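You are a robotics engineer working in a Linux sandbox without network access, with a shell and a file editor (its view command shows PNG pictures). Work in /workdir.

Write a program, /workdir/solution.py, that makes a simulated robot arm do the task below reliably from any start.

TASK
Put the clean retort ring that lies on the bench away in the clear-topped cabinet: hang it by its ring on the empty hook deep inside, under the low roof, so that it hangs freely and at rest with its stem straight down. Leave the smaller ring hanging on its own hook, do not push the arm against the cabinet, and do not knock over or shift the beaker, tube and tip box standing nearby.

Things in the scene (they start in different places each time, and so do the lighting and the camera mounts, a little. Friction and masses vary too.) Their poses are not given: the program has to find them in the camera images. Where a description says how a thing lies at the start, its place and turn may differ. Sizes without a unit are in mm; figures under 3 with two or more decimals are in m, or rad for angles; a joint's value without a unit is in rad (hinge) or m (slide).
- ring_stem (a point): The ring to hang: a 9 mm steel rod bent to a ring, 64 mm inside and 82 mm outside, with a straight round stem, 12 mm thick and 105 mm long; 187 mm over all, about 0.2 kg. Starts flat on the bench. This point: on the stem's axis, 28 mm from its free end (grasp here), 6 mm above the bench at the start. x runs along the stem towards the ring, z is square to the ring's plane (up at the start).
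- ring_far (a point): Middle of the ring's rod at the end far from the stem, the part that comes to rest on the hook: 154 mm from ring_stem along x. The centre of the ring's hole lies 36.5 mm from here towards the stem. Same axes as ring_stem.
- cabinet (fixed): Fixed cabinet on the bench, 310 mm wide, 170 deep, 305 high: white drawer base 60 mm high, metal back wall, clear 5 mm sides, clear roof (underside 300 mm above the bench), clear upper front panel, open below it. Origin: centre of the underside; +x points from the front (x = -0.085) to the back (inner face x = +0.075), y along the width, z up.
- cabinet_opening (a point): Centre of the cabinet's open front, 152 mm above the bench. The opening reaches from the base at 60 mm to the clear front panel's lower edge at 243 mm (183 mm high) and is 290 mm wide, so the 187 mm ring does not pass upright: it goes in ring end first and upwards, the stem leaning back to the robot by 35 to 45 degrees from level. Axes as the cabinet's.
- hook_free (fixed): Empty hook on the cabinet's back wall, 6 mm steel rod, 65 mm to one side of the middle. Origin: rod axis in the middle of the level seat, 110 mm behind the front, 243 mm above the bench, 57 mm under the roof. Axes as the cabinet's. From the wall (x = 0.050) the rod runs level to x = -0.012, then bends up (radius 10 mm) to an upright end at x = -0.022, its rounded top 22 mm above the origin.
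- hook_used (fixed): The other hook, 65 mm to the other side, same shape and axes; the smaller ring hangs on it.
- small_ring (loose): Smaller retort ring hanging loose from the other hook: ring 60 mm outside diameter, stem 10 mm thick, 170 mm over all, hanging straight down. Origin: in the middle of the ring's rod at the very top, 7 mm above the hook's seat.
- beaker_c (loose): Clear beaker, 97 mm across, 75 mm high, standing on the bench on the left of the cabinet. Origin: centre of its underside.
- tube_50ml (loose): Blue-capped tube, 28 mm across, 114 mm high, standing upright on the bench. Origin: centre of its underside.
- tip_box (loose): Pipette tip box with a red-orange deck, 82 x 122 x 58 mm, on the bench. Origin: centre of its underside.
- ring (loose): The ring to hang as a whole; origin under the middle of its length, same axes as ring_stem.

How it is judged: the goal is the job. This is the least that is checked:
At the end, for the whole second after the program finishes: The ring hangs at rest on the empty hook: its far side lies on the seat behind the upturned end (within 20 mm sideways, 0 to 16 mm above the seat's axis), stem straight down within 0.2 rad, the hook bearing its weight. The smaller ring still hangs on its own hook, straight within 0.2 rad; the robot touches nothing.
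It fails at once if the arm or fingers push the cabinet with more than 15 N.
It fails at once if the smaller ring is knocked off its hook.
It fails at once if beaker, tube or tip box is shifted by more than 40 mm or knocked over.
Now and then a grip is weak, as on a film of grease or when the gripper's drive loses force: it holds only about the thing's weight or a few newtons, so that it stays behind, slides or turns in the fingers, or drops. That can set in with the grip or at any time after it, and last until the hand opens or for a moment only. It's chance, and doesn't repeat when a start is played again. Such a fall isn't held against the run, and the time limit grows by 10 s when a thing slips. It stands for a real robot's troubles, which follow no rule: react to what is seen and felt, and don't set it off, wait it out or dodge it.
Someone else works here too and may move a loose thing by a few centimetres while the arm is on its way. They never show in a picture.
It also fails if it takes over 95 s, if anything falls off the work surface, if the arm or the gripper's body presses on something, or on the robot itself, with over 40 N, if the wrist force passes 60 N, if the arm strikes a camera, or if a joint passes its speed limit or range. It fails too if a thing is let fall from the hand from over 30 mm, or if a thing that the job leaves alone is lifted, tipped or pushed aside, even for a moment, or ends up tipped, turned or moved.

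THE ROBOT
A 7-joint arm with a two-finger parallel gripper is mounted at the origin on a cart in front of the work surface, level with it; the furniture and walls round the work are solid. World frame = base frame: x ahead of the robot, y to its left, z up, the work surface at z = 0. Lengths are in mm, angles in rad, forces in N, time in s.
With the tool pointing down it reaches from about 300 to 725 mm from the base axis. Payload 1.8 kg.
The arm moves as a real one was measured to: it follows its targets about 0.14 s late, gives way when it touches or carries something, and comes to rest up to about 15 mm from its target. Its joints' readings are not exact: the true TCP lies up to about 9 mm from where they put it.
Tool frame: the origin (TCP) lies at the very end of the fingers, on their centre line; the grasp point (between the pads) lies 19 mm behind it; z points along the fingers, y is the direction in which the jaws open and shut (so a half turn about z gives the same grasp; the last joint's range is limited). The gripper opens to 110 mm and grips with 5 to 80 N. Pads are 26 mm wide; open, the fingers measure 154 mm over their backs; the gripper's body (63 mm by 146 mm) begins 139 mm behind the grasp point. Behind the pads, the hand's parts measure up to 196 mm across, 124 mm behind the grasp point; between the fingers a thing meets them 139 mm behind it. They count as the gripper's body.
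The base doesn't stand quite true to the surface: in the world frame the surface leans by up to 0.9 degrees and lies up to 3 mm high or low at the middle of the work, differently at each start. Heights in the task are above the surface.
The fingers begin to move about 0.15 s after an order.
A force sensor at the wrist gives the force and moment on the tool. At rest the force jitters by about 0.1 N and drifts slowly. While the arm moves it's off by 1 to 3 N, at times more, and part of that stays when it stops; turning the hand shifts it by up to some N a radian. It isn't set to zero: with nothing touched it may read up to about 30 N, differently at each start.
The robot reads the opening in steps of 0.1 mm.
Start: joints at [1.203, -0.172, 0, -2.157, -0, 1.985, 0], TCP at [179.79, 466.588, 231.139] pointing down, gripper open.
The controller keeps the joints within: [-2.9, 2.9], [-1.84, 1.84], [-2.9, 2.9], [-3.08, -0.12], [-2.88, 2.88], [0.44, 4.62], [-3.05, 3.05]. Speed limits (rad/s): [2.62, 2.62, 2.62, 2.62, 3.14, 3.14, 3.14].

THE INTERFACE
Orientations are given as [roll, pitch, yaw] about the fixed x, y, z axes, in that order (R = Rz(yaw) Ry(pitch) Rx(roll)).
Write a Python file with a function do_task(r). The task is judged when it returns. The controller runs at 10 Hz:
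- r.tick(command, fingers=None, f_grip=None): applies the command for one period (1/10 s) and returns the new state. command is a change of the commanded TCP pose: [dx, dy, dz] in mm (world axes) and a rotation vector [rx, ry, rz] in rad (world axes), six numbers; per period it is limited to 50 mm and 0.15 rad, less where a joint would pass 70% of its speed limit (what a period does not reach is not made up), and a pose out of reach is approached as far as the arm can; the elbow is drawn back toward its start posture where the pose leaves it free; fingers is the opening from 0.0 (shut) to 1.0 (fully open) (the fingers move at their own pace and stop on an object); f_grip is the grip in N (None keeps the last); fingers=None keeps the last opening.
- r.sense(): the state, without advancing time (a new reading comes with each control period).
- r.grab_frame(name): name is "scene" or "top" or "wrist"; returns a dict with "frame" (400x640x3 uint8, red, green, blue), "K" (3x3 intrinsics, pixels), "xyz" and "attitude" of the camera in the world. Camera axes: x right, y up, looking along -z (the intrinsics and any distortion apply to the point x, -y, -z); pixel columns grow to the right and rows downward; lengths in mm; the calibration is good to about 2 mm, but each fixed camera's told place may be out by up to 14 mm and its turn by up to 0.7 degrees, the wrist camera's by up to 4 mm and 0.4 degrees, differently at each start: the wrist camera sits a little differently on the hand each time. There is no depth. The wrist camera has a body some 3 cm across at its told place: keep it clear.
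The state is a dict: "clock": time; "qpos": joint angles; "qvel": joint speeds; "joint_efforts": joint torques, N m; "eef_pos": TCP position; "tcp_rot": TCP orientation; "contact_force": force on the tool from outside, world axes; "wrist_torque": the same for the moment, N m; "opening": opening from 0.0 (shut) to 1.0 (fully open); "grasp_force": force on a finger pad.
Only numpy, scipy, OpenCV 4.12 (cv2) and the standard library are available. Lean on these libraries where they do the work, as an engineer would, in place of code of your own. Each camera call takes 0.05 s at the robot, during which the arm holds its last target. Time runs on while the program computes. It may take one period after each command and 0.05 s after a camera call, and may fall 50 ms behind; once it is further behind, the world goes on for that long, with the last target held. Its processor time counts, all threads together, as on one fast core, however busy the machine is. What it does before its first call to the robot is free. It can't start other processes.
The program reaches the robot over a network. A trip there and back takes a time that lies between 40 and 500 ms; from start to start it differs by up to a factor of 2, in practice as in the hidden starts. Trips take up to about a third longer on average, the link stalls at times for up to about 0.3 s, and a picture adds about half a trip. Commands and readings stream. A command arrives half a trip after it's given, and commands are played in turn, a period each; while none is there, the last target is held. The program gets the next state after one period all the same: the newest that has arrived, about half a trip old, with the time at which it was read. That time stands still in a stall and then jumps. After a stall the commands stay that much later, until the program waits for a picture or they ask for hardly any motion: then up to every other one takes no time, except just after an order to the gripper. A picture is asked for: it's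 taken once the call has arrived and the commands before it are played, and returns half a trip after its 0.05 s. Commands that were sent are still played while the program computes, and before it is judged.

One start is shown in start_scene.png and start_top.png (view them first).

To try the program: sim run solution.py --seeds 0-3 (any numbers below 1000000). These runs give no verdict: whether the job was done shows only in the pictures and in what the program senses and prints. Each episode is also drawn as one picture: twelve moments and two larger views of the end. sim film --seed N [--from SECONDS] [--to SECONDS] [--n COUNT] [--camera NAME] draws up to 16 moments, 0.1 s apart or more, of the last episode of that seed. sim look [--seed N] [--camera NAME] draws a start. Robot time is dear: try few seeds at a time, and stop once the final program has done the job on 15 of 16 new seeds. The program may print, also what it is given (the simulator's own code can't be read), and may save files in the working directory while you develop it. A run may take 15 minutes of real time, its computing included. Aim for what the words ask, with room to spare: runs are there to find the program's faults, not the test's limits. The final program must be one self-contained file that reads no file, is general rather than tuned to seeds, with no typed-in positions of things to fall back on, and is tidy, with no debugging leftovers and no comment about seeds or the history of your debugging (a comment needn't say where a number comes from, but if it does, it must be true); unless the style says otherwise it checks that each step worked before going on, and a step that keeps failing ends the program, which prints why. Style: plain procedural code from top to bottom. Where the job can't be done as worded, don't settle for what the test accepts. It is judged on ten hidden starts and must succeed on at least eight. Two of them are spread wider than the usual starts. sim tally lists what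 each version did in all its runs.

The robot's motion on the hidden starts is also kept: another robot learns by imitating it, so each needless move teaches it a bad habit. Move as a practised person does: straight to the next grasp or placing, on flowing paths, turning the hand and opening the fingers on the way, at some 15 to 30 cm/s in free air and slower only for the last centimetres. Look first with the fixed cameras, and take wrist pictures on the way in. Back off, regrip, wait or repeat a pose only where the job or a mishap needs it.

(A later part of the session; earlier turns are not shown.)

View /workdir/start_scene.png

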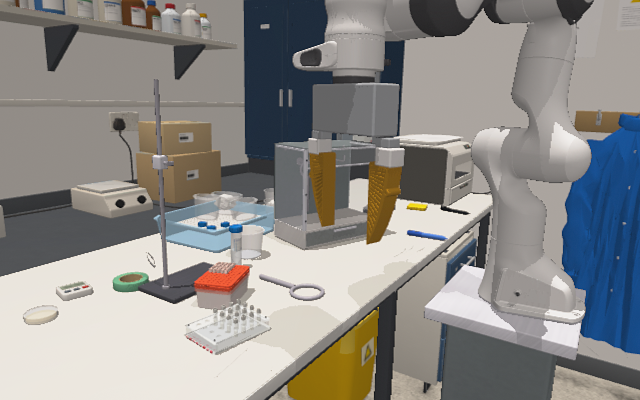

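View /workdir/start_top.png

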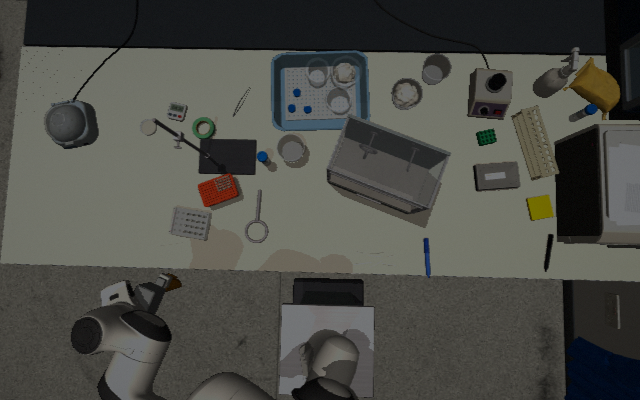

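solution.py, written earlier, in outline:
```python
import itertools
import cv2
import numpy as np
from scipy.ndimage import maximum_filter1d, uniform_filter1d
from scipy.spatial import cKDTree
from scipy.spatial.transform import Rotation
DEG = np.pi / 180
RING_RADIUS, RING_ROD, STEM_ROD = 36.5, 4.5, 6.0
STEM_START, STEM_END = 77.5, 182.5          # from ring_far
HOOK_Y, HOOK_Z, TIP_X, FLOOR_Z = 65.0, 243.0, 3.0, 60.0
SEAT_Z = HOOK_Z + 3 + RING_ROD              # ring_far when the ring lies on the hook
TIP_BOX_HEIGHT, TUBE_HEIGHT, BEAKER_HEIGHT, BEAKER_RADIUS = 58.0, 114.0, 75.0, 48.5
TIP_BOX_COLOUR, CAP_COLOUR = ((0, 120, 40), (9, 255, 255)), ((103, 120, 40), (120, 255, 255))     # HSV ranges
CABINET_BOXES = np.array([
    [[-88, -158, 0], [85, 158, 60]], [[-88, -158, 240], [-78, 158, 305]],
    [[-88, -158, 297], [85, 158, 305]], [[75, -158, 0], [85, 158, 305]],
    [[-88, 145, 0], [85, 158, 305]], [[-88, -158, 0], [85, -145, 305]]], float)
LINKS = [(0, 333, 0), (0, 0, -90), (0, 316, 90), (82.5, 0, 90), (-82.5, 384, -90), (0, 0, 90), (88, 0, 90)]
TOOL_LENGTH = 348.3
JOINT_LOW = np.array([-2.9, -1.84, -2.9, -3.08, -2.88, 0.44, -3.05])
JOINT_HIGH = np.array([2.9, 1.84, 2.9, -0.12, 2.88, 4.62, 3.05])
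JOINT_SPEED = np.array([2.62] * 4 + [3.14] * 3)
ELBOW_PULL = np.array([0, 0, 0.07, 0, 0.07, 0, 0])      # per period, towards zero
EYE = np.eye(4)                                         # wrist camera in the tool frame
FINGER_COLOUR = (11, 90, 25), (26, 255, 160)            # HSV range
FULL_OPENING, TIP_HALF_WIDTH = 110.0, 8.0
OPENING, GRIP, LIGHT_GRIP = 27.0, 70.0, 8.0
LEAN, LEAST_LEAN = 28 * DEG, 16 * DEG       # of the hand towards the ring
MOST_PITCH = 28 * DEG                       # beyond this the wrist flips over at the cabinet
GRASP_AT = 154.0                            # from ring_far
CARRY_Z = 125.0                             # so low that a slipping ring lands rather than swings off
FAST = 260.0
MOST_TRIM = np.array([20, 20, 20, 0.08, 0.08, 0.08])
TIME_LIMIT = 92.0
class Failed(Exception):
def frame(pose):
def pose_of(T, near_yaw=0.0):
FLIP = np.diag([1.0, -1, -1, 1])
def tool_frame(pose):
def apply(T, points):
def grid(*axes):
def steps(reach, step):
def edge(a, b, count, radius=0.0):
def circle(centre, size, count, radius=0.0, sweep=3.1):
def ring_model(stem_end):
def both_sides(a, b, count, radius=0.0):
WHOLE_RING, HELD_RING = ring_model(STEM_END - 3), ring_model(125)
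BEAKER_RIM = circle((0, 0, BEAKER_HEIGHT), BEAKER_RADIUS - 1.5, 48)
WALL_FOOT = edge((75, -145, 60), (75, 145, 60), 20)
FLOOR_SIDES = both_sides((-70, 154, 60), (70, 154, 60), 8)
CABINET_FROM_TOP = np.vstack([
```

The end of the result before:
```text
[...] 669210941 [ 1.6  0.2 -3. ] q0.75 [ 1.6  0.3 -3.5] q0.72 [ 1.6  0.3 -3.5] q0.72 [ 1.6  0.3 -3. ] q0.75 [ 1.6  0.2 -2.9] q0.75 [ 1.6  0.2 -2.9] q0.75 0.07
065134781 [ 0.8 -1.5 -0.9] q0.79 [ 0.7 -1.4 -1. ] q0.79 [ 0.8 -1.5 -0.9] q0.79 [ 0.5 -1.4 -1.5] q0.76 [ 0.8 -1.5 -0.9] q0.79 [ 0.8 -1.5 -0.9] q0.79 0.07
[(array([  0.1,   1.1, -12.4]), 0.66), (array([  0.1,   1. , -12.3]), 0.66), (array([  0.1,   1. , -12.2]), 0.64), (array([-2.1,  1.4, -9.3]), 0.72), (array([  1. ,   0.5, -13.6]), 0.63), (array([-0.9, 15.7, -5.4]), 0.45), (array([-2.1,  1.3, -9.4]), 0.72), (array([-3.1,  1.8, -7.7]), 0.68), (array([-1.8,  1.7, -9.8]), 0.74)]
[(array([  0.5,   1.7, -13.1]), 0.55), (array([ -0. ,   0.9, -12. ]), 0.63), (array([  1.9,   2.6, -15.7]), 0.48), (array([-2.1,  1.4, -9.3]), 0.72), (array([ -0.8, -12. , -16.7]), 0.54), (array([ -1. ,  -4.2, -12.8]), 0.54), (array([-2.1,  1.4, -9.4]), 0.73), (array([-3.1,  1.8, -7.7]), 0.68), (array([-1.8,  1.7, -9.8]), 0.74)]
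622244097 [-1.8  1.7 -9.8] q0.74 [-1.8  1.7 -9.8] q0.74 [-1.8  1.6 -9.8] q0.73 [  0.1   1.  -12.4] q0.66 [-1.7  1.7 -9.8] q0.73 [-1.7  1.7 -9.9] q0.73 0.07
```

```bash
cd /workdir && export OMP_NUM_THREADS=1 OPENBLAS_NUM_THREADS=1; cat > t13.py <<'E'
import pickle,sys,glob,time,numpy as np,cv2,solution as S
from solution import *
np.set_printoptions(precision=1,suppress=True,linewidth=200)
def new(view,cabinet):
    frames = cabinet @ frame(grid([0], [0], [0], steps(2, 2) * DEG, [0], [0]))
    shifts = grid(steps(36, 3), steps(36, 4), steps(15, 3)) @ cabinet[:3, :3].T
    cabinet = search(view, CABINET_FROM_FRONT, frames, shifts, [5, 5, 5, 0.03, 0.01, 0.01], 2.5, 8)[0]
    for _ in range(2):
        cabinet, quality = search(view, CABINET_FROM_FRONT, cabinet[None], grid(steps(8, 1), steps(10, 2), steps(14, 2)),
                              [3, 3, 3, 0.01, 0.005, 0.005], 0.8, 6)
    return cabinet,quality
rng=np.random.default_rng(0);o=[]
for p in sorted(glob.glob('d/log_*')):
    L=pickle.load(open(p,'rb'))
    E=[e for e in L.get('ev',[]) if e[0]=='fit_cabinet_from_front'];R=[e for e in L.get('ev',[]) if e[0]=='fit_cabinet_through_roof' and e[2] is not None]
    if not E or not R:continue
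    v=make_view(L['shots'][E[-1][1]][2]);ref=R[-1][2];out=[]
    for k in range(6):
        g=frame(pose_of(ref)*[1,1,1,1,0,0]+np.r_[rng.uniform(-20,20,2),rng.uniform(-7,7),rng.uniform(-.02,.02),0,0]);t=time.time()
        c,q=new(v,g);t=time.time()-t
        out.append('%s q%.2f'%(c[:3,3]-ref[:3,3],q))
    print(p[-13:-4],*out,'%.2f'%t)
    if p[-13:-4] in('622244097','441967578','243427605','823204898'):
        w=cv2.resize(cv2.convertScaleAbs(v['image'][...,::-1],alpha=1.3),None,fx=1.5,fy=1.5)
        for q in outline(v,CABINET_FROM_FRONT,c)[0]:cv2.circle(w,tuple(np.rint(q*1.5+.25).astype(int)),1,(0,0,255),-1)
        o.append(w[:400])
cv2.imwrite('m.png',np.vstack([np.hstack(o[:2]),np.hstack(o[2:])]))
E
python3 t13.py
```

View /workdir/m.png

```text
411183899 [ 1.2  0.2 -0.7] q0.80 [ 1.1  0.2 -0.8] q0.80 [ 1.2  0.2 -0.8] q0.80 [ 1.1  0.2 -0.8] q0.80 [ 1.2  0.2 -0.6] q0.80 [ 1.2  0.2 -0.6] q0.80 0.11
344498010 [ 0.5  1.5 -4.3] q0.81 [ 0.5  1.5 -4.3] q0.81 [ 0.5  1.5 -4.3] q0.81 [ 0.5  1.5 -4.3] q0.81 [ 0.5  1.5 -4.3] q0.81 [ 0.5  1.5 -4.3] q0.81 0.11
243427605 [ 0.9 -0.1 -1.2] q0.89 [-0.2  0.7 -5.1] q0.80 [-0.3  1.  -4.9] q0.81 [-0.3  1.  -4.9] q0.81 [-0.4  0.9 -4.7] q0.79 [-0.3  1.  -4.9] q0.80 0.11
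441967578 [ 3.   2.9 -5.9] q0.66 [ 3.2  2.8 -5.8] q0.67 [ 3.7  2.8 -5.7] q0.68 [ 4.3  2.9 -6.1] q0.65 [ 3.   2.9 -5.9] q0.67 [ 3.   2.9 -5.9] q0.67 0.11
335732553 [ 1.   0.6 -0.6] q0.78 [ 1.   0.6 -0.9] q0.78 [ 1.   0.6 -0.6] q0.78 [ 1.   0.6 -0.6] q0.78 [ 1.   0.6 -0.5] q0.78 [ 0.9  0.6 -0.9] q0.78 0.11
823204898 [-1.3 -1.1  0.1] q0.75 [-1.4 -2.6 -3. ] q0.65 [-1.2 -0.8  0.7] q0.75 [ -3.1  -2.  -10.3] q0.65 [ -3.1  -2.  -10.3] q0.66 [-1.2 -0.8  0.8] q0.75 0.12
655765387 [ 1.6 -3.1 -3.2] q0.71 [ 1.6 -3.1 -3.2] q0.71 [ 1.6 -3.1 -3.2] q0.72 [ 1.6 -3.1 -3.2] q0.71 [ 1.6 -3.1 -3.2] q0.71 [ 1.6 -3.1 -3.2] q0.71 0.11
275342981 [ 0.1 -2.4  0.5] q0.78 [ 0.1 -2.4  0.5] q0.78 [ 0.1 -2.4  0.5] q0.78 [ 0.1 -2.4  0.5] q0.78 [ 0.1 -2.4  0.5] q0.78 [ 0.1 -2.4  0.5] q0.78 0.11
991814078 [ 1.3  0.3 -1.7] q0.77 [ 1.3  0.3 -1.7] q0.77 [ 1.3  0.3 -1.7] q0.78 [ 1.4  0.3 -1.9] q0.77 [ 1.3  0.3 -1.7] q0.78 [ 1.3  0.3 -1.7] q0.77 0.10
281400095 [ 0.8  0.6 -1.5] q0.69 [ 0.8  0.6 -1.5] q0.69 [ 0.8  0.6 -1.5] q0.69 [ 0.8  0.6 -1.5] q0.69 [ 0.8  0.6 -1.5] q0.69 [ 0.8  0.6 -1.5] q0.69 0.10
519729407 [ 1.1 -0.9 -1.8] q0.81 [-2.1 -3.   1.4] q0.65 [ 1.1 -1.2 -1.8] q0.81 [ 1.1 -1.1 -1.8] q0.81 [-2.1 -3.   1.4] q0.65 [ 1.1 -1.2 -1.8] q0.81 0.11
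669210941 [ 1.6  0.2 -2.8] q0.75 [ 1.6  0.2 -3.1] q0.74 [ 1.6  0.3 -3.1] q0.75 [ 1.6  0.2 -2.9] q0.75 [ 1.7  0.2 -2.8] q0.76 [ 1.7  0.2 -2.8] q0.76 0.11
065134781 [ 0.8 -1.5 -0.7] q0.79 [ 0.8 -1.5 -0.7] q0.79 [ 0.8 -1.5 -0.6] q0.78 [ 0.8 -1.5 -0.9] q0.79 [ 0.8 -1.5 -0.6] q0.78 [ 0.8 -1.5 -0.6] q0.78 0.11
622244097 [-1.8  1.7 -5.8] q0.73 [-1.8  1.7 -5.8] q0.73 [-1.8  1.7 -5.8] q0.73 [-1.8  1.7 -5.7] q0.73 [-1.8  1.7 -5.9] q0.73 [-1.7  1.7 -5.9] q0.73 0.11
```

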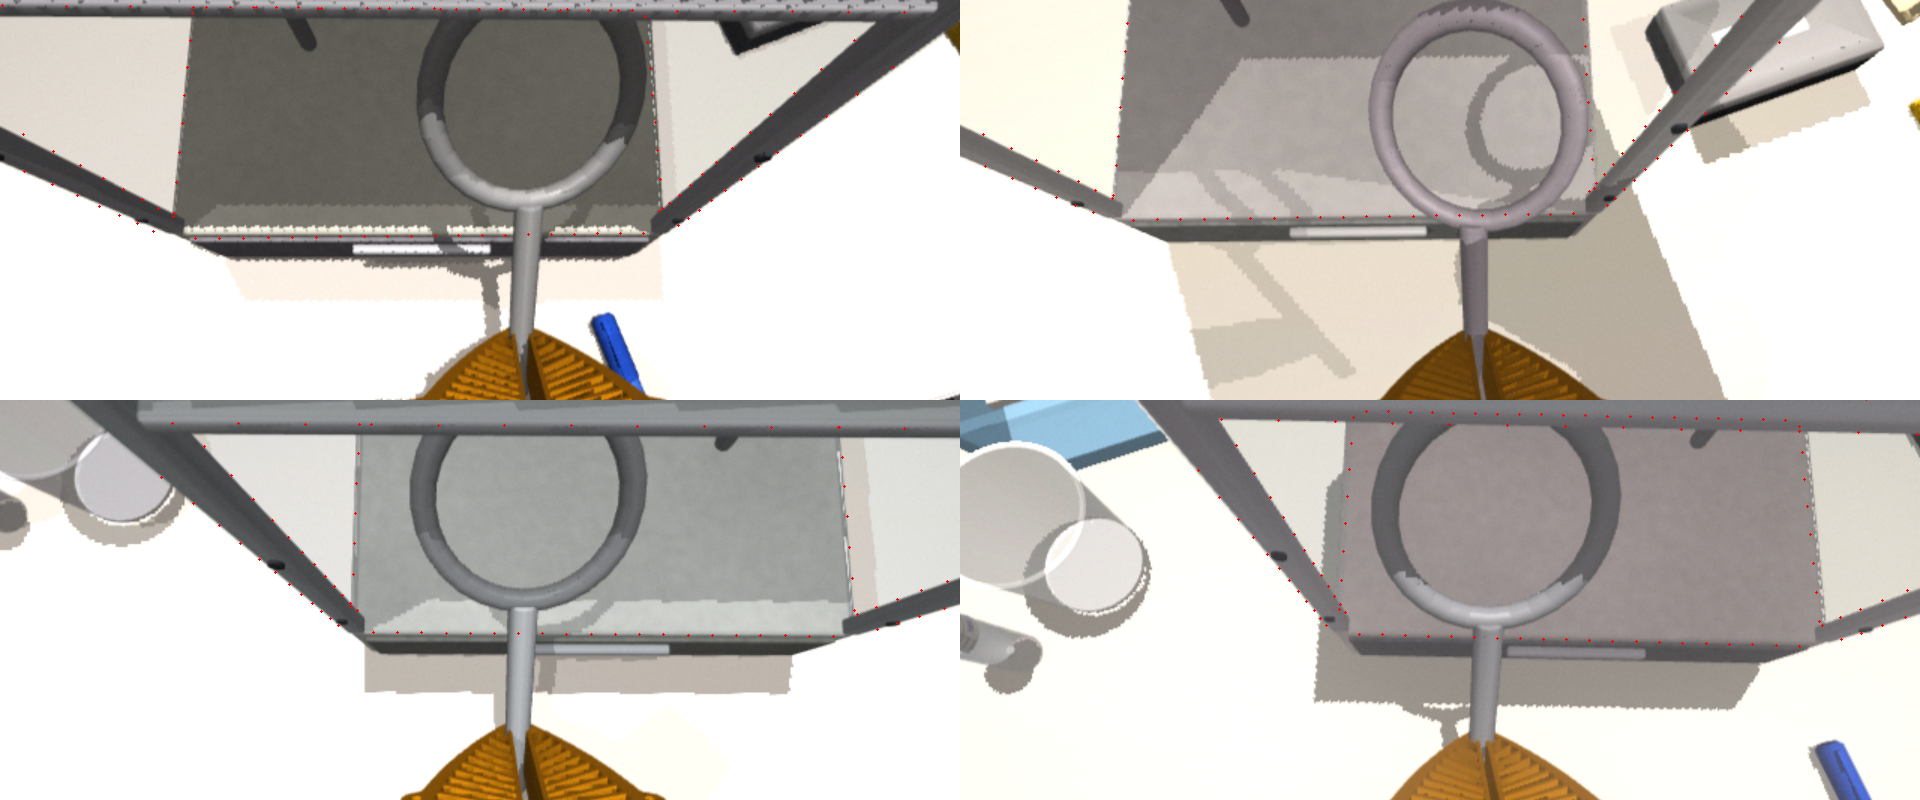

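```bash
cd /workdir && export OMP_NUM_THREADS=1 OPENBLAS_NUM_THREADS=1; cat > t14.py <<'E'
import pickle,sys,glob,time,numpy as np,cv2,solution as S
from solution import *
np.set_printoptions(precision=1,suppress=True,linewidth=200)
for p in sorted(glob.glob('d/log_*')):
    L=pickle.load(open(p,'rb'));ev=L.get('ev',[])
    E=[e for e in ev if e[0]=='fit_cabinet_from_front'];R=[e for e in ev if e[0]=='fit_cabinet_through_roof' and e[2] is not None];H=[e for e in ev if e[0]=='fit_hanging_ring' and e[2] is not None]
    if not E or not R or not H:continue
    ref=R[-1][2]; print(p[-13:-4],'hang z %.1f'%H[-1][2][2,3], 'ring z',[round(e[2][2,3]-6-ref[2,3],1) for e in ev if e[0]=='find_ring_from_wrist' and e[2] is not None][-2:])
    for e,M in((E[-1],CABINET_FROM_FRONT),(R[-1],CABINET_THROUGH_ROOF),(H[-1],CABINET_FROM_FRONT)):
        v=make_view(L['shots'][e[1]][2]);res=[]
        for x,y,z,pt in grid([-4,0,4],[-3,3],range(-10,11,4),[-.015,0,.015]):
            c=frame(pose_of(ref)*[1,1,1,1,0,0]+[x,y,z,0,0,pt])
            for _ in range(2):c,q=refine(v,M,c,[3,3,3,.01,.007,.007])
            res.append((q,apply(np.linalg.inv(ref),apply(c,[[25,0,243]]))[0]-[25,0,243],pose_of(c)[4:]/DEG))
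        res.sort(key=lambda r:-r[0]);out=[res[0]]
        for r in res:
            if all(np.abs(r[1]-o[1]).max()>2.5 for o in out):out.append(r)
        print('    ',e[0][4:],*['%.2f %s %s |'%o for o in out[:3]])
E
python3 t14.py
```

```text
411183899 hang z 249.6 ring z [np.float64(-7.4), np.float64(-9.5)]
     cabinet_from_front 0.80 [ 0.9  0.6 -0.8] [0.2 1.6] | 0.72 [ 1.9 -1.3 -3.3] [0.3 1.3] | 0.66 [ 3.5 -4.7 -7.1] [1.3 0.5] |
     cabinet_through_roof 0.63 [ 0.4 -0.3 -0.6] [0.3 1.6] | 0.57 [2.3 6.  1.6] [-1.2  0.7] | 0.56 [ 6.5  0.3 -0.3] [ 0.2 -0.2] |
     hanging_ring 0.71 [ 1.  -0.3 -1. ] [0.3 1.5] | 0.66 [ 3.8 -1.5  1.9] [0.3 0.2] | 0.63 [ 7.2 -0.7  0.5] [ 0.3 -0.4] |
344498010 hang z 248.9 ring z [np.float64(-4.2), np.float64(-3.7)]
     cabinet_from_front 0.81 [ 3.2 -1.4 -4.6] [ 0.2 -0.7] | 0.76 [ 1.9  0.4 -7.3] [-0.4 -0. ] | 0.59 [  0.8   0.6 -11.1] [0.  0.5] |
     cabinet_through_roof 0.67 [-0.2  0.  -0. ] [-0.5  0. ] | 0.57 [ 3.5 -0.  -0.1] [-0.4 -1. ] | 0.56 [ 6.7  0.  -0.6] [-0.  -1.8] |
     hanging_ring 0.81 [ 0.7  0.1 -1.9] [-0.4 -0.1] | 0.69 [ 6.4 -2.3  1.6] [-0.  -2.2] | 0.66 [ 6.3 -4.8  2. ] [ 0.3 -2.2] |
243427605 hang z 247.5 ring z [np.float64(-5.7), np.float64(-2.0)]
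     cabinet_from_front 0.90 [ 1.2  0.6 -2.1] [0.3 0.7] | 0.80 [ 4.5 -4.3 -5.4] [ 1.7 -0.7] | 0.75 [ 2.9 -1.2 -5.9] [ 1.  -0.2] |
     cabinet_through_roof 0.69 [-1.1 -0.2 -0.1] [0.3 0.9] | 0.62 [ 5.3  5.1 -5.8] [-0.2 -0.1] | 0.62 [ 2.5 -0.2  0. ] [ 0.3 -0.1] |
     hanging_ring 0.77 [ 0.6 -1.7 -2.1] [0.8 0.7] | 0.76 [ 0.4  0.9 -1.5] [0.1 0.7] | 0.65 [-2.   3.8 -4.4] [-0.1  1.7] |
441967578 hang z 248.5 ring z [np.float64(-6.6), np.float64(-5.5)]
     cabinet_from_front 0.67 [ 1.4  0.9 -5.8] [0.1 0.2] | 0.65 [ 2.   0.9 -3.2] [-0.3 -0.1] | 0.63 [-1.2  0.8 -5.5] [0.2 1.2] |
     cabinet_through_roof 0.57 [0.5 1.6 0.1] [-0.7 -0.2] | 0.56 [ 1.4  1.3 -8.2] [0.3 0.9] | 0.52 [-7.4 -4.2  7.3] [-0.6  0.8] |
     hanging_ring 0.81 [ 0.1  0.2 -3. ] [-0.3  0.3] | 0.63 [ 5.9 -3.9 -0.3] [ 0.3 -1.7] | 0.62 [ 1.1 -2.7 -2.4] [ 0.3 -0. ] |
335732553 hang z 249.0 ring z [np.float64(-9.4), np.float64(-12.0)]
     cabinet_from_front 0.78 [ 1.5 -0.1 -1. ] [-0.3  1.2] | 0.71 [ 2.1 -1.   2.5] [-0.   0.9] | 0.64 [ 2.7 -2.6 -3.9] [0.3 0.7] |
     cabinet_through_roof 0.63 [-0. -0. -0.] [-0.5  1.4] | 0.59 [-0.6 -1.1 -7.9] [-0.1  2.5] | 0.56 [2.  0.9 7.3] [-0.6 -0.1] |
     hanging_ring 0.76 [ 1.2 -0.9 -1.9] [-0.4  1.1] | 0.67 [ 6.7 -2.7  0.9] [-0.  -0.8] | 0.63 [6.2 0.5 2.5] [ 0.1 -0.9] |
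823204898 hang z 254.4 ring z [np.float64(-0.7), np.float64(-1.0)]
     cabinet_from_front 0.75 [-2.9 -3.6  0.3] [-0.3  0. ] | 0.73 [-3.1 -3.6 -2.7] [-0.1  0.3] | 0.65 [  0.6   1.5 -10.5] [-1.8 -1.2] |
     cabinet_through_roof 0.63 [-4.9 -4.6  4. ] [0.5 0.3] | 0.63 [-8.8 -4.7  3.8] [0.5 1.4] | 0.61 [-2.  -4.4  3.8] [ 0.5 -0.4] |
     hanging_ring 0.77 [-5.1 -3.9  1.2] [0.1 0.7] | 0.64 [-10.4  -9.8  -2.3] [1.  2.7] | 0.63 [-10.3  -6.6  -2.7] [0.3 2.7] |
655765387 hang z 248.4 ring z [np.float64(-14.4), np.float64(-10.0)]
     cabinet_from_front 0.72 [-0.1 -2.1 -3. ] [0.2 0.9] | 0.63 [ 1.7  0.7 -2.3] [-0.2  0.3] | 0.62 [ 2.   1.9 -6.8] [-1.   0.1] |
     cabinet_through_roof 0.56 [ 3.5 -1.9  0.2] [ 0.6 -0.6] | 0.55 [-1.4 -2.5 -3.9] [0.4 1.3] | 0.54 [-0.6 -2.2 -0.2] [0.2 0.6] |
     hanging_ring 0.77 [-0.6 -2.9 -2.9] [0.4 0.8] | 0.64 [ 5.3  5.  -1.3] [-0.8 -0.9] | 0.64 [ 5.1  1.4 -0.5] [-0.1 -1. ] |
275342981 hang z 249.1 ring z [np.float64(-7.6), np.float64(-9.2)]
     cabinet_from_front 0.80 [ 1.3 -1.2 -0.6] [0.3 0.8] | 0.73 [ 4.7 -5.2 -7.4] [ 1.2 -0.4] | 0.71 [ 2.  -1.9 -9.4] [0.6 0.6] |
     cabinet_through_roof 0.64 [ 0.1 -2.2  0.1] [0.6 0.6] | 0.62 [ 5.2  2.8 -6.9] [0.2 0.3] | 0.55 [ 4.4 -3.3 -8. ] [1.3 0.7] |
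     hanging_ring 0.79 [ 1.5 -1.6 -1.4] [0.5 0.5] | 0.67 [ 2.4  4.4 -4.6] [-0.1  0.6] | 0.61 [-0.5 -0.3 -5.1] [-0.2  1.5] |
991814078 hang z 249.0 ring z [np.float64(-4.7), np.float64(-2.1)]
     cabinet_from_front 0.78 [ 1.9 -0.  -1.8] [0.1 1. ] | 0.68 [ 3.6 -2.9 -0.6] [0.7 0.3] | 0.65 [ 0.2  0.7 -5. ] [0.  1.9] |
     cabinet_through_roof 0.66 [ 0.3 -0.1  0.1] [-0.1  1. ] | 0.60 [ 1.9  4.6 -6.7] [-0.4  1.6] | 0.58 [ 4.2 -0.1  0.1] [-0.1 -0.1] |
     hanging_ring 0.80 [ 1.4  0.4 -1.7] [0.  0.9] | 0.70 [ 1.5 -2.3 -2. ] [0.4 0.9] | 0.60 [ 5.9 -3.8  5.6] [-0.1 -1.4] |
281400095 hang z 249.1 ring z [np.float64(-3.9), np.float64(-6.1)]
     cabinet_from_front 0.69 [ 1.5  0.6 -1.6] [0.1 0.5] | 0.67 [-0.3 -4.   1.3] [0.3 0.5] | 0.57 [-3.3  5.7 -4.4] [-0.6  2.3] |
     cabinet_through_roof 0.56 [ 1.1 -0.7  0. ] [0.  0.4] | 0.52 [ 2.2  4.5 -6.3] [-0.4  1. ] | 0.52 [-0.7 -1.4 -5.8] [0.8 1.6] |
     hanging_ring 0.70 [ 1.2 -0.8 -1.2] [0.1 0.6] | 0.64 [ 6.8 -2.2  1.5] [ 0.1 -1.4] | 0.58 [ 5.4 -6.2  1.8] [ 0.7 -0.9] |
519729407 hang z 249.3 ring z [np.float64(-8.0), np.float64(-11.0)]
     cabinet_from_front 0.81 [ 2.1 -1.5 -1.9] [-0.3  1.5] | 0.68 [ 4.  -4.5 -0.8] [0.1 0.8] | 0.65 [ 7.1 -7.4  0.4] [ 0.5 -0.3] |
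     cabinet_through_roof 0.62 [ 0.2 -1.8 -0. ] [-0.5  1.7] | 0.57 [ 4.1 -1.7 -0.1] [-0.5  0.6] | 0.54 [-0.5 -2.8 -7.4] [-0.3  2.9] |
     hanging_ring 0.73 [ 1.6 -2.1 -1.5] [-0.4  1.4] | 0.61 [-0.7 -1.1 -4.5] [-0.4  2.5] | 0.60 [ 5.7 -4.6  3.7] [-0.1 -0.6] |
669210941 hang z 249.1 ring z [np.float64(-1.5), np.float64(-4.7)]
     cabinet_from_front 0.78 [ 1.7 -0.1 -2.2] [-0.3  0.4] | 0.69 [ 3.  -2.6 -5.4] [ 0.5 -0. ] | 0.62 [ 4.3 -2.1  5. ] [ 0.3 -0.9] |
     cabinet_through_roof 0.63 [ 0.2 -0.   0.2] [-0.5  0.3] | 0.54 [ 3.2  0.2 -0.5] [-0.4 -0.3] | 0.54 [-8.5 -0.2  0.1] [-0.5  2.8] |
     hanging_ring 0.75 [ 0.8 -1.2 -2. ] [-0.1  0.3] | 0.64 [ 6.3 -2.7  0.3] [ 0.1 -1.6] | 0.60 [ 5.4 -0.3  3.5] [ 0.1 -1.7] |
065134781 hang z 249.8 ring z [np.float64(-6.2), np.float64(-5.6)]
     cabinet_from_front 0.81 [ 1.9 -1.3 -0.7] [0.3 1.5] | 0.66 [ 3.  -4.2 -4.3] [0.7 1. ] | 0.66 [ 2.9 -4.4 -1.8] [0.9 1.1] |
     cabinet_through_roof 0.66 [-0.  -1.4 -0.1] [0.3 1.8] | 0.58 [-0.6  4.7  2.5] [-1.3  1.6] | 0.58 [2.8 4.8 2.2] [-1.2  0.6] |
     hanging_ring 0.75 [ 0.8 -0.6 -0.8] [0.  1.4] | 0.62 [ 16.4   0.9 -17.3] [ 0.6 -0.4] | 0.62 [10.7  1.7  0.9] [-0.5 -1.6] |
622244097 hang z 253.9 ring z [np.float64(5.4), np.float64(1.8)]
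     cabinet_from_front 0.73 [ 1.9  2.4 -5.9] [-0.6 -1.2] | 0.66 [-0.4  1.1 -8.4] [-0.2 -0.1] | 0.64 [-0.4  0.6 -1.8] [-0.3 -0.7] |
     cabinet_through_roof 0.64 [-4.7  0.8  4.9] [0.5 0.4] | 0.60 [-8.4  0.5  4.4] [0.4 1.4] | 0.58 [-0.6  1.   5. ] [ 0.5 -0.8] |
     hanging_ring 0.81 [-3.8 -0.5  2.9] [0.4 0.4] | 0.64 [-0.4  2.7  4.5] [-0.  -0.9] | 0.62 [5.6 0.7 7. ] [ 0.5 -2.9] |
```

```bash
cd /workdir && export OMP_NUM_THREADS=1 OPENBLAS_NUM_THREADS=1; cat > t15.py <<'E'
import pickle,sys,glob,time,numpy as np,cv2,solution as S
from solution import *
np.set_printoptions(precision=1,suppress=True,linewidth=200)
D=[]
for p in sorted(glob.glob('d/log_*')):
    L=pickle.load(open(p,'rb'));ev=L.get('ev',[])
    E=[e for e in ev if e[0]=='fit_cabinet_from_front'];R=[e for e in ev if e[0]=='fit_cabinet_through_roof' and e[2] is not None];H=[e for e in ev if e[0]=='fit_hanging_ring' and e[2] is not None]
    if not E or not R or not H:continue
    ref=R[-1][2];v=make_view(L['shots'][H[-1][1]][2]);res=[]
    for x,y,z,pt in grid([-4,0,4],[-3,3],range(-6,7,4),[0,.015]):
        c=frame(pose_of(ref)*[1,1,1,1,0,0]+[x,y,z,0,0,pt])
        for _ in range(2):c,q=refine(v,CABINET_FROM_FRONT,c,[3,3,3,.01,.007,.007])
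        res.append((q,c))
    D.append((p[-13:-4],max(res,key=lambda r:r[0])[1],L['shots'][E[-1][1]][2],L['shots'][R[-1][1]][2],H[-1][3][1],E[-1][3][0]))
pickle.dump(D,open('d/truth.pkl','wb'))
o=[]
for n,T,f,r,side,_ in D:
    if n in('622244097','441967578','823204898'):
        row=[]
        for s,M in((f,CABINET_FROM_FRONT),(r,CABINET_THROUGH_ROOF)):
            v=make_view(s);c,q=refine(v,M,T,[1,1,1,.003,.003,.003]);print(n,q,c[:3,3]-T[:3,3])
            w=cv2.resize(cv2.convertScaleAbs(v['image'][...,::-1],alpha=1.2),None,fx=1.5,fy=1.5)
            for q in outline(v,M,T)[0]:cv2.circle(w,tuple(np.rint(q*1.5+.25).astype(int)),1,(0,0,255),-1)
            row.append(w[:380])
        o.append(np.hstack(row))
cv2.imwrite('m.png',np.vstack(o))
E
python3 t15.py
```

View /workdir/m.png

```text
441967578 0.6450654546476647 [ 0.7  0.5 -0.1]
441967578 0.5333183692080766 [-0.7  0.8  2.4]
823204898 0.7260743157911226 [ 0.1 -1.2 -0.4]
823204898 0.5669071529481547 [-0.7  0.8  2. ]
622244097 0.6085483639111587 [-0.6 -0.3 -0.4]
622244097 0.6293962045277687 [-0.4  1.3  1.7]
```

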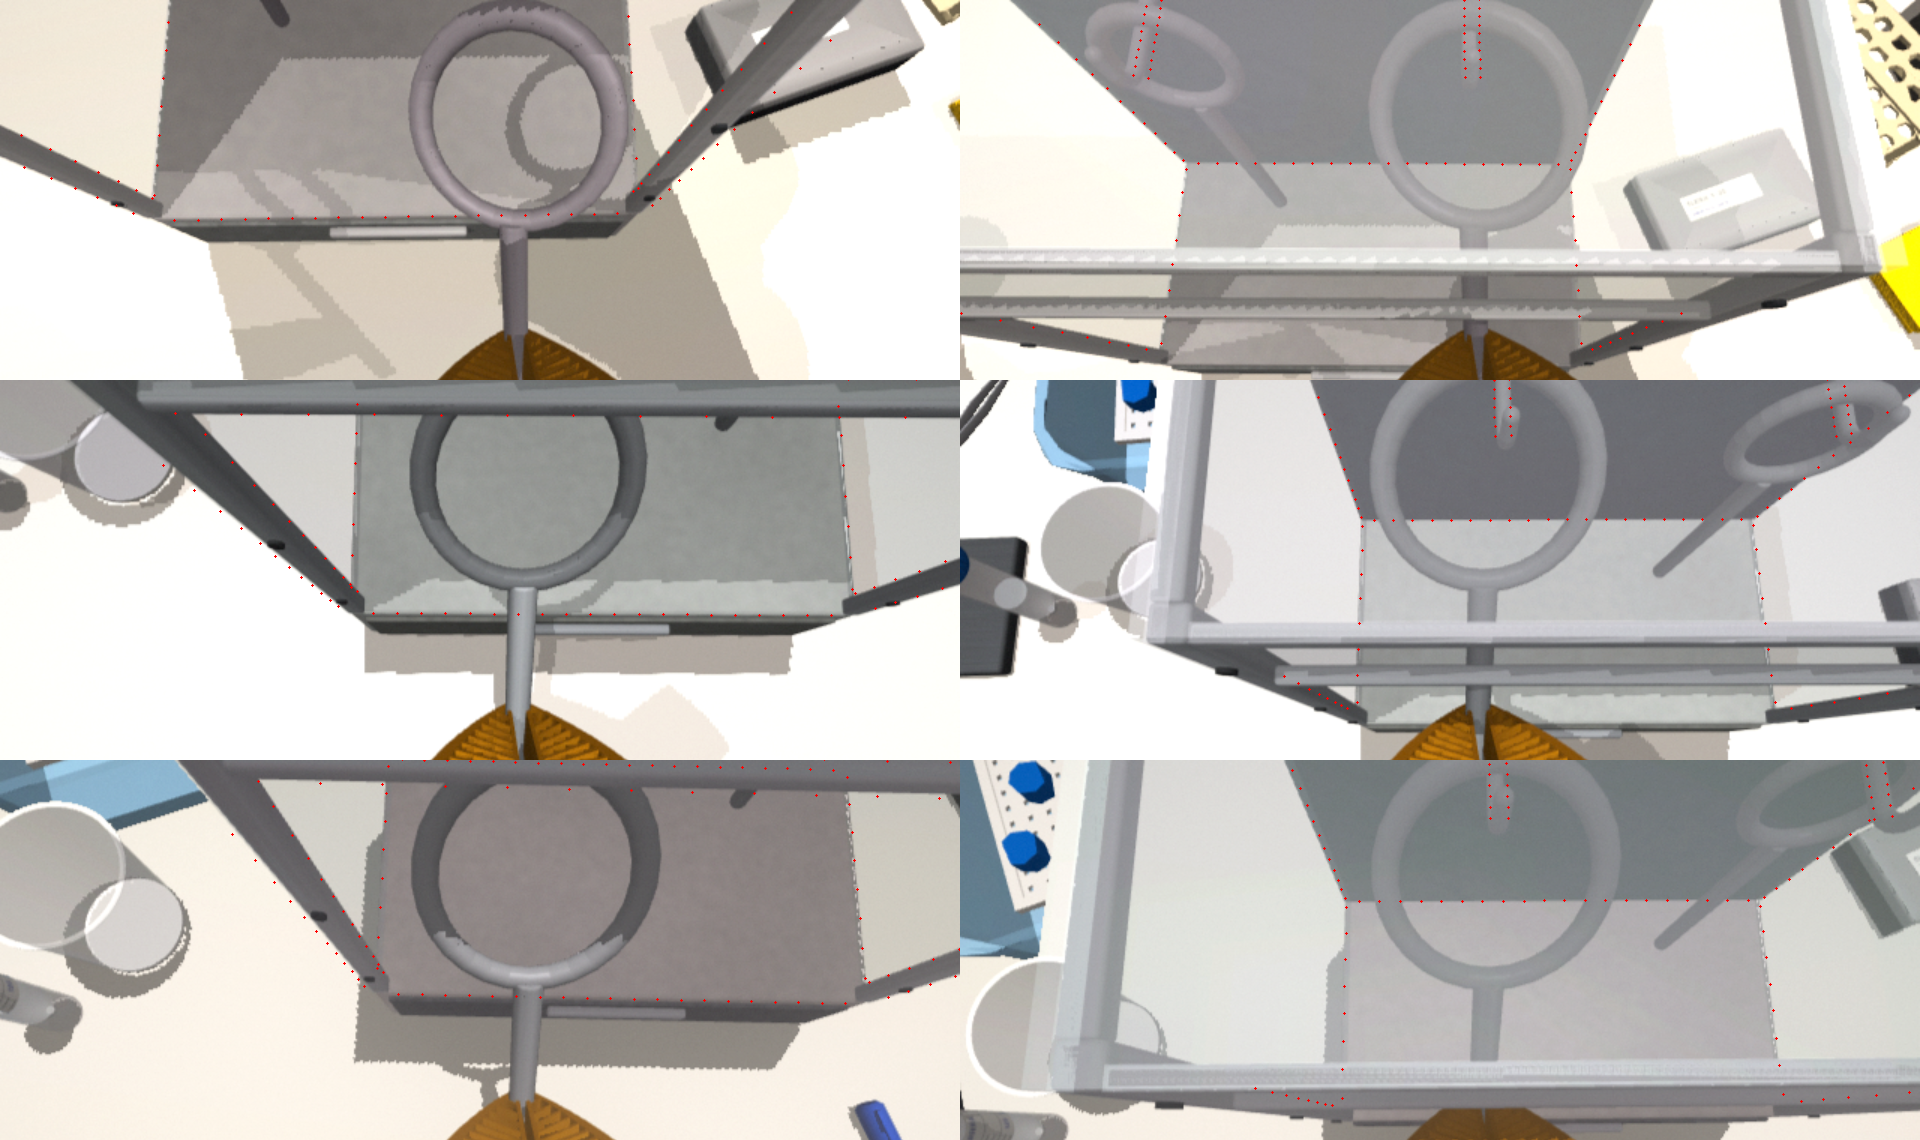

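```bash
cd /workdir && export OMP_NUM_THREADS=1 OPENBLAS_NUM_THREADS=1; cat > t16.py <<'E'
import pickle,numpy as np,solution as S
from solution import *
np.set_printoptions(precision=1,suppress=True,linewidth=200)
D=pickle.load(open('d/truth.pkl','rb'))
print({k:(v if k!='frame' else 0) for k,v in D[0][2].items()})
NOFOOT=CABINET_FROM_FRONT[:-len(WALL_FOOT)]
for n,T,f,r,side,g in D:
    v=make_view(f);print(n,side,f['K'][0][0].round(1),'prior err',g[:3,3]-T[:3,3],end=' ')
    for M in (CABINET_FROM_FRONT,NOFOOT):
        res=[]
        for x,y,z,pt,rl in grid([-3,3],[-3,3],range(-12,11,4),[-.015,0,.015],[-.01,.01]):
            c=T@frame([x,y,z,0,rl,pt])
            for _ in range(2):c,q=refine(v,M,c,[3,3,3,.01,.007,.007])
            d=np.linalg.inv(T)@c
            res.append((q,apply(d,[[0,65*side,260]])[0]-[0,65*side,260],pose_of(d)[4:]/DEG))
        res.sort(key=lambda r:-r[0]);out=[res[0]]
        for r in res:
            if all(np.abs(r[1]-o[1]).max()>3 for o in out):out.append(r)
        print('\n    ',*['%.2f %s %s |'%o for o in out[:3]],end='')
    print()
E
python3 t16.py
```

```text
{'frame': 0, 'K': array([[312.5,   0. , 324.6],
       [  0. , 312.5, 198.8],
       [  0. ,   0. ,   1. ]]), 'xyz': array([373.8, -78.4, 349.9]), 'attitude': array([ 0.1,  0. , -1.9])}
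411183899 -1 312.5 prior err [-13.1  15.9  -8.7] 
     0.80 [-0.1  0.7  0.2] [-0.1  0.2] | 0.71 [ 1.8 -2.3 -3. ] [ 0.3 -0.2] | 0.66 [ 4.2 -6.1 -7.6] [ 1.2 -1.1] |
     0.91 [-0.1  0.7  0.2] [-0.1  0.2] | 0.80 [ 1.8 -2.3 -3. ] [ 0.3 -0.2] | 0.73 [ 4.2 -6.1 -7.6] [ 1.2 -1.1] |
344498010 -1 312.5 prior err [-14.   18.1  -1.8] 
     0.82 [ 2.9 -2.1 -3.4] [ 0.7 -0.6] | 0.70 [ 5.3 -5.6 -7.7] [ 1.3 -1. ] | 0.67 [ 0.8 -0.4 -6.6] [0.3 0.2] |
     0.91 [ 2.8 -1.7 -3.1] [ 0.6 -0.5] | 0.75 [ 5.3 -5.6 -7.7] [ 1.3 -1. ] | 0.72 [ 3.2  1.5 -3.1] [-0.3 -0.8] |
243427605 -1 312.5 prior err [ 1.2  3.1 -3.7] 
     0.91 [0.5 1.8 0. ] [-0.2 -0. ] | 0.81 [ 5.5 -4.5 -4.5] [ 1.2 -1.4] | 0.75 [ 2.5  0.5 -3.6] [ 0.2 -0.9] |
     0.84 [ 0.7  1.4 -0.2] [-0.1 -0.1] | 0.79 [ 3.7 -2.2 -1.7] [ 0.7 -0.9] | 0.72 [-3.8 -5.3  8.8] [-0.   0.4] |
441967578 -1 312.5 prior err [-18.6   2.8  -3.5] 
     0.67 [ 0.9  1.3 -2.5] [ 0.2 -0. ] | 0.65 [1.2 1.9 0.5] [-0.3 -0.1] | 0.61 [-3.1  1.6 -4.9] [0.4 1.4] |
     0.78 [ 0.9  1.3 -2.5] [ 0.2 -0. ] | 0.75 [1.2 1.9 0.5] [-0.3 -0.1] | 0.67 [2.6 6.8 2.9] [-1.4 -1. ] |
335732553 -1 312.5 prior err [ 0.2 12.8 -6.3] 
     0.80 [-0.3  2.1  1.7] [-0.2  0.2] | 0.72 [ 1.6 -2.1 -2.4] [ 0.7 -0.1] | 0.68 [ 1.7 -0.9  3.1] [ 0.3 -0.4] |
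     0.80 [-0.3  2.1  1.7] [-0.2  0.2] | 0.74 [ 1.2 -1.3 -1.7] [ 0.6 -0.1] | 0.68 [ 1.7 -0.9  3. ] [ 0.3 -0.4] |
823204898 1 312.5 prior err [  2.6 -11.7  -5.4] 
     0.75 [ 2.7  0.9 -1.2] [-0.4 -0.7] | 0.73 [ 2.5  0.9 -4.2] [-0.3 -0.5] | 0.72 [  6.6   5.4 -11.8] [-1.6 -1.7] |
     0.82 [ 2.7  0.9 -1.2] [-0.4 -0.7] | 0.78 [ 2.2  1.4 -4.2] [-0.8 -0.4] | 0.75 [ 4.   3.1 -7.3] [-1.  -0.8] |
655765387 1 312.5 prior err [ 13.   -3.2 -12.9] 
     0.72 [0.3 0.  0.2] [0.  0.1] | 0.66 [ 1.8  3.1 -1.8] [-0.7 -0.1] | 0.62 [-5.4 -5.3 -0.8] [0.7 1.5] |
     0.78 [ 2.1  2.4 -5. ] [-0.6 -0.6] | 0.77 [ 4.3  6.3 -7.4] [-1.4 -1. ] | 0.71 [ 1.   1.3 -1.2] [-0.4 -0.1] |
275342981 -1 312.5 prior err [-0.2  2.1  1.3] 
     0.80 [-0.6  0.5  0.8] [-0.2  0.3] | 0.76 [ 5.9 -6.7 -5.7] [ 1.6 -1.4] | 0.71 [ 0.3 -0.3 -8.1] [0.1 0.1] |
     0.80 [ 1.8 -1.1  0.1] [ 0.2 -0.5] | 0.73 [ 5.8 -5.7 -5.2] [ 0.8 -1.2] | 0.73 [ 2.  -1.3 -2.9] [-0.  -0.3] |
991814078 -1 312.5 prior err [-0.6 -0.5  1.6] 
     0.78 [ 0.5 -0.2 -0.2] [0.  0.1] | 0.67 [ 3.  -3.7  0.7] [ 0.7 -0.7] | 0.65 [-1.6  0.7 -3.6] [-0.1  1. ] |
     0.79 [ 0.4 -0.2  0.1] [0.  0.1] | 0.68 [ 3.2 -4.4  0.2] [ 0.8 -0.7] | 0.67 [ 0.6 -0.6 -7.8] [0.2 0. ] |
281400095 -1 312.5 prior err [-0.7  0.3  1.2] 
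     0.70 [ 0.2  1.1 -0.1] [-0.1 -0.1] | 0.67 [ 1.5 -1.9 -1.3] [ 0.5 -0.1] | 0.65 [-1.4 -4.9  2.2] [ 0.4 -0.1] |
     0.72 [ 1.8 -1.1 -3.1] [ 0.5 -0.6] | 0.67 [-2.   3.2  3.4] [0.5 0. ] | 0.66 [-0.2  0.4 -9.9] [0.2 0.4] |
519729407 -1 312.5 prior err [0.1 1.7 1.3] 
     0.81 [ 0.5  0.9 -0.4] [-0.   0.1] | 0.69 [ 3.  -2.8  0.3] [ 0.6 -0.6] | 0.65 [ 6.8 -6.   1.6] [ 1.  -1.7] |
     0.81 [ 0.4  0.7 -0.2] [0.  0.2] | 0.69 [ 2.9 -3.3 -2.1] [ 0.9 -0.5] | 0.63 [ 6.9 -3.6  1.2] [ 0.6 -1.9] |
669210941 -1 312.5 prior err [-0.6 -0.2  2. ] 
     0.78 [ 0.9  1.1 -0. ] [-0.1  0. ] | 0.69 [ 2.6 -1.5 -3.2] [ 0.4 -0.4] | 0.63 [ 4.5 -4.5 -5.1] [ 1.2 -0.9] |
     0.78 [0.8 1.2 0.1] [-0.2  0.1] | 0.64 [ 4.1 -3.8 -3.8] [ 0.9 -0.7] | 0.62 [ 3.5 -2.1  4. ] [ 0.9 -0.9] |
065134781 -1 312.5 prior err [0.9 1.5 0.7] 
     0.81 [ 1.  -0.6 -0.1] [0.2 0.2] | 0.66 [ 2.6 -3.9 -1.7] [ 0.9 -0.2] | 0.63 [-1.2  2.6  0.3] [-0.4  0.8] |
     0.81 [ 1.  -0.6 -0.1] [0.2 0.2] | 0.66 [ 2.6 -3.9 -1.7] [ 0.9 -0.2] | 0.63 [-1.2  2.6  0.3] [-0.4  0.8] |
622244097 1 312.5 prior err [ 0.6 -2.3 -2.7] 
     0.73 [ 6.8  3.3 -9.5] [-1.1 -1.6] | 0.66 [ 7.   2.  -6.5] [-0.5 -2.1] | 0.66 [  3.8   1.5 -11.6] [-0.6 -0.5] |
     0.78 [ 4.2  1.6 -5.4] [-0.8 -1.1] | 0.74 [ 4.1  0.4 -2. ] [-0.2 -1.4] | 0.71 [ 0.8 -1.7 -0.4] [ 0.3 -0.5] |
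```

```bash
cd /workdir && export OMP_NUM_THREADS=1 OPENBLAS_NUM_THREADS=1; cat > t17.py <<'E'
import pickle,glob,numpy as np,solution as S
from solution import *
np.set_printoptions(precision=2,suppress=True,linewidth=200)
D=pickle.load(open('d/truth.pkl','rb'));logs={p[-13:-4]:p for p in glob.glob('d/log_*')}
V=[]
for n,T,f,r,side,g in D:
    L=pickle.load(open(logs[n],'rb'));V+= [(n,make_view(f),T),(n,make_view(L['shots'][-1][2]),T)]
# measure the post silhouettes as angles seen from the camera, in the cabinet's plan
o=[]
for n,v,T in V[::1]:
    c=(np.linalg.inv(T)@v['T'])[:3,3]
    for s in(1,-1):
        offs=np.arange(-14,14.01,.25);cen=np.array([-80,152.*s]);d=cen-c[:2];d/=np.linalg.norm(d);nn=np.array([d[1],-d[0]])*s
        P=np.array([[[*(cen+nn*k),z] for z in np.linspace(100,200,30)] for k in offs])
        px=project(v,apply(T,P))[0]
        ok=((px>2)&(px<[637,397])).all(-1).all(0)
        if ok.sum()<5:continue
        g=np.log(sample(v['image'],px)[:,ok].astype(float).mean(-1)+10);e=np.abs(np.median(np.gradient(g,axis=0),1))
        a=offs[offs<-2][e[offs<-2].argmax()];b=offs[offs>2][e[offs>2].argmax()]
        o.append((np.degrees(np.arctan2(d[0],d[1]*s)),a,b,b-a,s,c[1]))
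o=np.array(o);print(o[np.argsort(o[:,0])])
E
python3 t17.py
```

```text
[[  6.27  -5.5    4.75  10.25  -1.    83.5 ]
 [  7.54  -5.75   4.75  10.5    1.   -51.67]
 [  7.69  -5.75   4.5   10.25   1.   -53.64]
 [  8.12 -13.5    4.5   18.    -1.    81.94]
 [  8.85  -6.     4.5   10.5   -1.    86.6 ]
 [  8.95  -5.75   5.    10.75   1.   -51.44]
 [  9.12  -5.75   4.75  10.5    1.   -55.09]
 [  9.16  -6.     4.5   10.5    1.   -46.34]
 [  9.44  -6.     4.75  10.75   1.   -53.61]
 [  9.69  -6.     4.5   10.5    1.   -48.84]
 [ 10.44  -6.     4.75  10.75   1.   -61.25]
 [ 11.08  -6.     5.    11.     1.   -38.42]
 [ 12.93  -6.     4.5   10.5    1.   -50.7 ]
 [ 12.99  -6.     5.    11.     1.   -49.5 ]
 [ 14.97  -5.     6.    11.     1.   -47.86]
 [ 15.05  -6.     5.25  11.25  -1.   -51.67]
 [ 15.77  -6.     5.5   11.5   -1.   -53.64]
 [ 16.1   -5.5    5.5   11.     1.   -59.59]
 [ 16.84  -6.25   5.5   11.75  -1.   -46.34]
 [ 17.67  -6.     5.75  11.75  -1.   -51.44]
 [ 17.87  -6.25   5.5   11.75   1.   -36.4 ]
 [ 18.18  -6.     5.5   11.5   -1.   -38.42]
 [ 18.3   -6.     5.25  11.25   1.   -42.68]
 [ 18.4   -6.25   5.25  11.5   -1.   -48.84]
 [ 18.56  -6.75   4.5   11.25  -1.    70.64]
 [ 18.94  -6.     5.5   11.5   -1.   -55.09]
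 [ 19.15  -6.25   5.5   11.75  -1.   -53.61]
 [ 20.69  -6.25   5.75  12.     1.    83.5 ]
 [ 21.55  -6.25   5.25  11.5    1.   -35.87]
 [ 22.09  -6.25   5.5   11.75   1.   -38.59]
 [ 22.67  -5.5    6.25  11.75   1.   -33.87]
 [ 23.41  -6.5    5.75  12.25  -1.   -61.25]
 [ 24.16  -6.     6.    12.     1.   -22.12]
 [ 24.4   -6.5    5.5   12.    -1.   -49.5 ]
 [ 24.67  -6.25   5.25  11.5   -1.   -50.7 ]
 [ 25.11  -6.     5.75  11.75   1.   -36.54]
 [ 25.2   -6.25   5.5   11.75   1.   -54.74]
 [ 25.48  -6.5    5.25  11.75   1.    81.94]
 [ 27.17  -5.5    6.75  12.25  -1.   -47.86]
 [ 27.38  -6.     6.25  12.25   1.   -37.84]
 [ 27.73  -6.     6.5   12.5   -1.   -36.4 ]
 [ 29.59  -6.75   5.75  12.5    1.    86.6 ]
 [ 30.49  -5.75   6.5   12.25  -1.   -42.68]
 [ 31.02  -6.25   6.    12.25  -1.   -22.12]
 [ 32.57  -6.5    6.    12.5   -1.   -35.87]
 [ 33.31  -5.75   7.    12.75  -1.   -33.87]
 [ 33.46  -5.75   7.    12.75  -1.   -59.59]
 [ 34.16  -6.75   6.    12.75   1.    82.29]
 [ 34.29  -6.     6.5   12.5   -1.   -38.59]
 [ 37.43  -6.     7.    13.    -1.   -36.54]
 [ 40.74  -6.75   6.    12.75  -1.   -37.84]
 [ 42.58  -6.25   6.75  13.     1.    70.64]
 [ 45.    -5.75   7.25  13.    -1.   -54.74]
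 [ 51.71  -6.25   6.75  13.     1.    84.84]]
```

```bash
cd /workdir && export OMP_NUM_THREADS=1 OPENBLAS_NUM_THREADS=1; cat > t18.py <<'E'
import pickle,glob,numpy as np,solution as S
from solution import *
from scipy.optimize import least_squares
np.set_printoptions(precision=2,suppress=True,linewidth=200)
D=pickle.load(open('d/truth.pkl','rb'));logs={p[-13:-4]:p for p in glob.glob('d/log_*')}
names='rail_in_x rail_in_z rail_out_x rail_out_z pin_x pin_y pout_x pout_y front_x side_y wall_y foot_x'.split()
p0=np.array([-79.7,246.4,-86.1,243,-75,145,-85,155,-85,152,152,75.]);sig=np.array([2,2,2,2,.5,.5,.5,.5,1,3,3,.3])
def models(p):
    foot=edge((p[11],-145,60),(p[11],145,60),20);sides=both_sides((-70,p[9],60),(70,p[9],60),8)
    F=np.vstack([edge((p[0],-140,p[1]),(p[0],140,p[1]),20),edge((p[2],-140,p[3]),(p[2],140,p[3]),20),both_sides((p[4],p[5],70),(p[4],p[5],220),12),both_sides((p[6],p[7],70),(p[6],p[7],220),12),edge((p[8],-140,60),(p[8],140,60),20),sides,foot])
    R=np.vstack([foot,sides,both_sides((75,p[10],65),(75,p[10],200),12),both_sides((10,65,243),(55,65,243),12,3.)])
    return F,R
V=[]
for n,T,f,r,side,g in D:
    L=pickle.load(open(logs[n],'rb'));V.append((T,[(make_view(f),0),(make_view(r),1),(make_view(L['shots'][-1][2]),0)]))
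def match(v,M,T,reach):
    px,n=outline(v,M,T);offs=np.arange(-7,7.1,.5)
    xx,xy,yy=np.moveaxis(sample(v['tensor'],px[:,None]+offs[:,None]*n[:,None]),-1,0)
    ac=xx*n[:,:1]**2+2*xy*n[:,:1]*n[:,1:]+yy*n[:,1:]**2;b,h,a=ac[:,:-2],ac[:,1:-1],ac[:,2:]
    pk=(h>b)&(h>=a)&(h>.7*(xx+yy)[:,1:-1]);pl=offs[1:-1]+.25*(a-b)*pk/np.maximum(2*h-b-a,1e-12)
    m=pk*h/(h+.008**2)*np.exp(-.5*(pl/reach)**2);k=np.arange(len(M)),m.argmax(1)
    return px+n*pl[k][:,None],n,np.sqrt(m[k])
x=np.r_[p0,np.zeros(6*len(V))]
for reach in(4,3,2.5,2,1.5,1.5,1.2):
    Ms=models(x);C=[[match(v,Ms[k],T@frame(x[12+6*i:18+6*i]),reach) for v,k in vs] for i,(T,vs) in enumerate(V)]
    def res(x):
        Ms=models(x);out=[(x[:12]-p0)/sig*3]
        for i,(T,vs) in enumerate(V):
            TT=T@frame(x[12+6*i:18+6*i])
            for (v,k),(q,n,w) in zip(vs,C[i]):out.append(((outline(v,Ms[k],TT)[0]-q)*n).sum(1)*w)
        return np.concatenate(out)
    x=least_squares(res,x,max_nfev=3,x_scale='jac').x
    print(reach,dict(zip(names,x[:12].round(1).tolist())),np.mean([[ (c[2]**2).mean() for c in cc] for cc in C],0))
TT=[T@frame(x[12+6*i:18+6*i]) for i,(T,_) in enumerate(V)]
print(np.array([np.r_[x[12+6*i:15+6*i],pose_of(t)[4:]/DEG] for i,t in enumerate(TT)]))
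pickle.dump([(d[0],t,*d[2:]) for d,t in zip(D,TT)],open('d/truth2.pkl','wb'))
E
time python3 t18.py
```

```text
4 {'rail_in_x': -79.6, 'rail_in_z': 245.6, 'rail_out_x': -86.1, 'rail_out_z': 242.6, 'pin_x': -75.4, 'pin_y': 146.0, 'pout_x': -85.1, 'pout_y': 154.9, 'front_x': -85.3, 'side_y': 152.2, 'wall_y': 153.6, 'foot_x': 75.3} [0.6  0.58 0.81]
3 {'rail_in_x': -79.3, 'rail_in_z': 245.7, 'rail_out_x': -85.7, 'rail_out_z': 242.6, 'pin_x': -75.7, 'pin_y': 145.6, 'pout_x': -85.0, 'pout_y': 154.8, 'front_x': -85.4, 'side_y': 152.2, 'wall_y': 154.2, 'foot_x': 75.2} [0.62 0.59 0.81]
2.5 {'rail_in_x': -79.2, 'rail_in_z': 245.9, 'rail_out_x': -85.6, 'rail_out_z': 242.5, 'pin_x': -75.7, 'pin_y': 145.5, 'pout_x': -84.9, 'pout_y': 154.7, 'front_x': -85.3, 'side_y': 152.3, 'wall_y': 154.2, 'foot_x': 75.2} [0.62 0.59 0.8 ]
2 {'rail_in_x': -79.2, 'rail_in_z': 246.3, 'rail_out_x': -85.5, 'rail_out_z': 242.5, 'pin_x': -75.7, 'pin_y': 145.4, 'pout_x': -84.8, 'pout_y': 154.6, 'front_x': -85.3, 'side_y': 152.5, 'wall_y': 154.1, 'foot_x': 75.2} [0.61 0.57 0.78]
1.5 {'rail_in_x': -79.2, 'rail_in_z': 246.6, 'rail_out_x': -85.4, 'rail_out_z': 242.5, 'pin_x': -75.7, 'pin_y': 145.3, 'pout_x': -84.8, 'pout_y': 154.6, 'front_x': -85.3, 'side_y': 152.6, 'wall_y': 154.1, 'foot_x': 75.2} [0.59 0.55 0.75]
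1.5 {'rail_in_x': -79.2, 'rail_in_z': 246.6, 'rail_out_x': -85.4, 'rail_out_z': 242.5, 'pin_x': -75.7, 'pin_y': 145.3, 'pout_x': -84.8, 'pout_y': 154.6, 'front_x': -85.3, 'side_y': 152.7, 'wall_y': 154.0, 'foot_x': 75.2} [0.59 0.55 0.75]
1.2 {'rail_in_x': -79.1, 'rail_in_z': 246.6, 'rail_out_x': -85.4, 'rail_out_z': 242.4, 'pin_x': -75.7, 'pin_y': 145.3, 'pout_x': -84.8, 'pout_y': 154.6, 'front_x': -85.3, 'side_y': 152.8, 'wall_y': 154.0, 'foot_x': 75.1} [0.57 0.54 0.72]
[[-1.12  0.48  1.28  0.43  1.49]
 [-0.93  0.54  1.54 -0.32 -0.19]
 [-1.26  0.05  2.    0.4   0.69]
 [-1.52 -0.15  2.94 -0.63  0.26]
 [-0.86  0.7   1.84 -0.5   1.17]
 [-1.04  1.56  1.48  0.65  0.84]
 [-1.07  0.57  2.42  0.41  0.87]
 [-0.85 -0.6   1.88  0.5   0.67]
 [-0.82 -0.09  1.38  0.09  0.98]
 [-1.11  0.24  1.17  0.21  0.61]
 [-0.65  0.54  1.37 -0.36  1.47]
 [-0.74 -0.01  1.95 -0.41  0.39]
 [-0.12 -0.08  1.97  0.17  1.47]
 [-1.31  0.61  1.79  0.32  0.25]]

real	0m7.430s
user	0m7.104s
sys	0m0.256s
```

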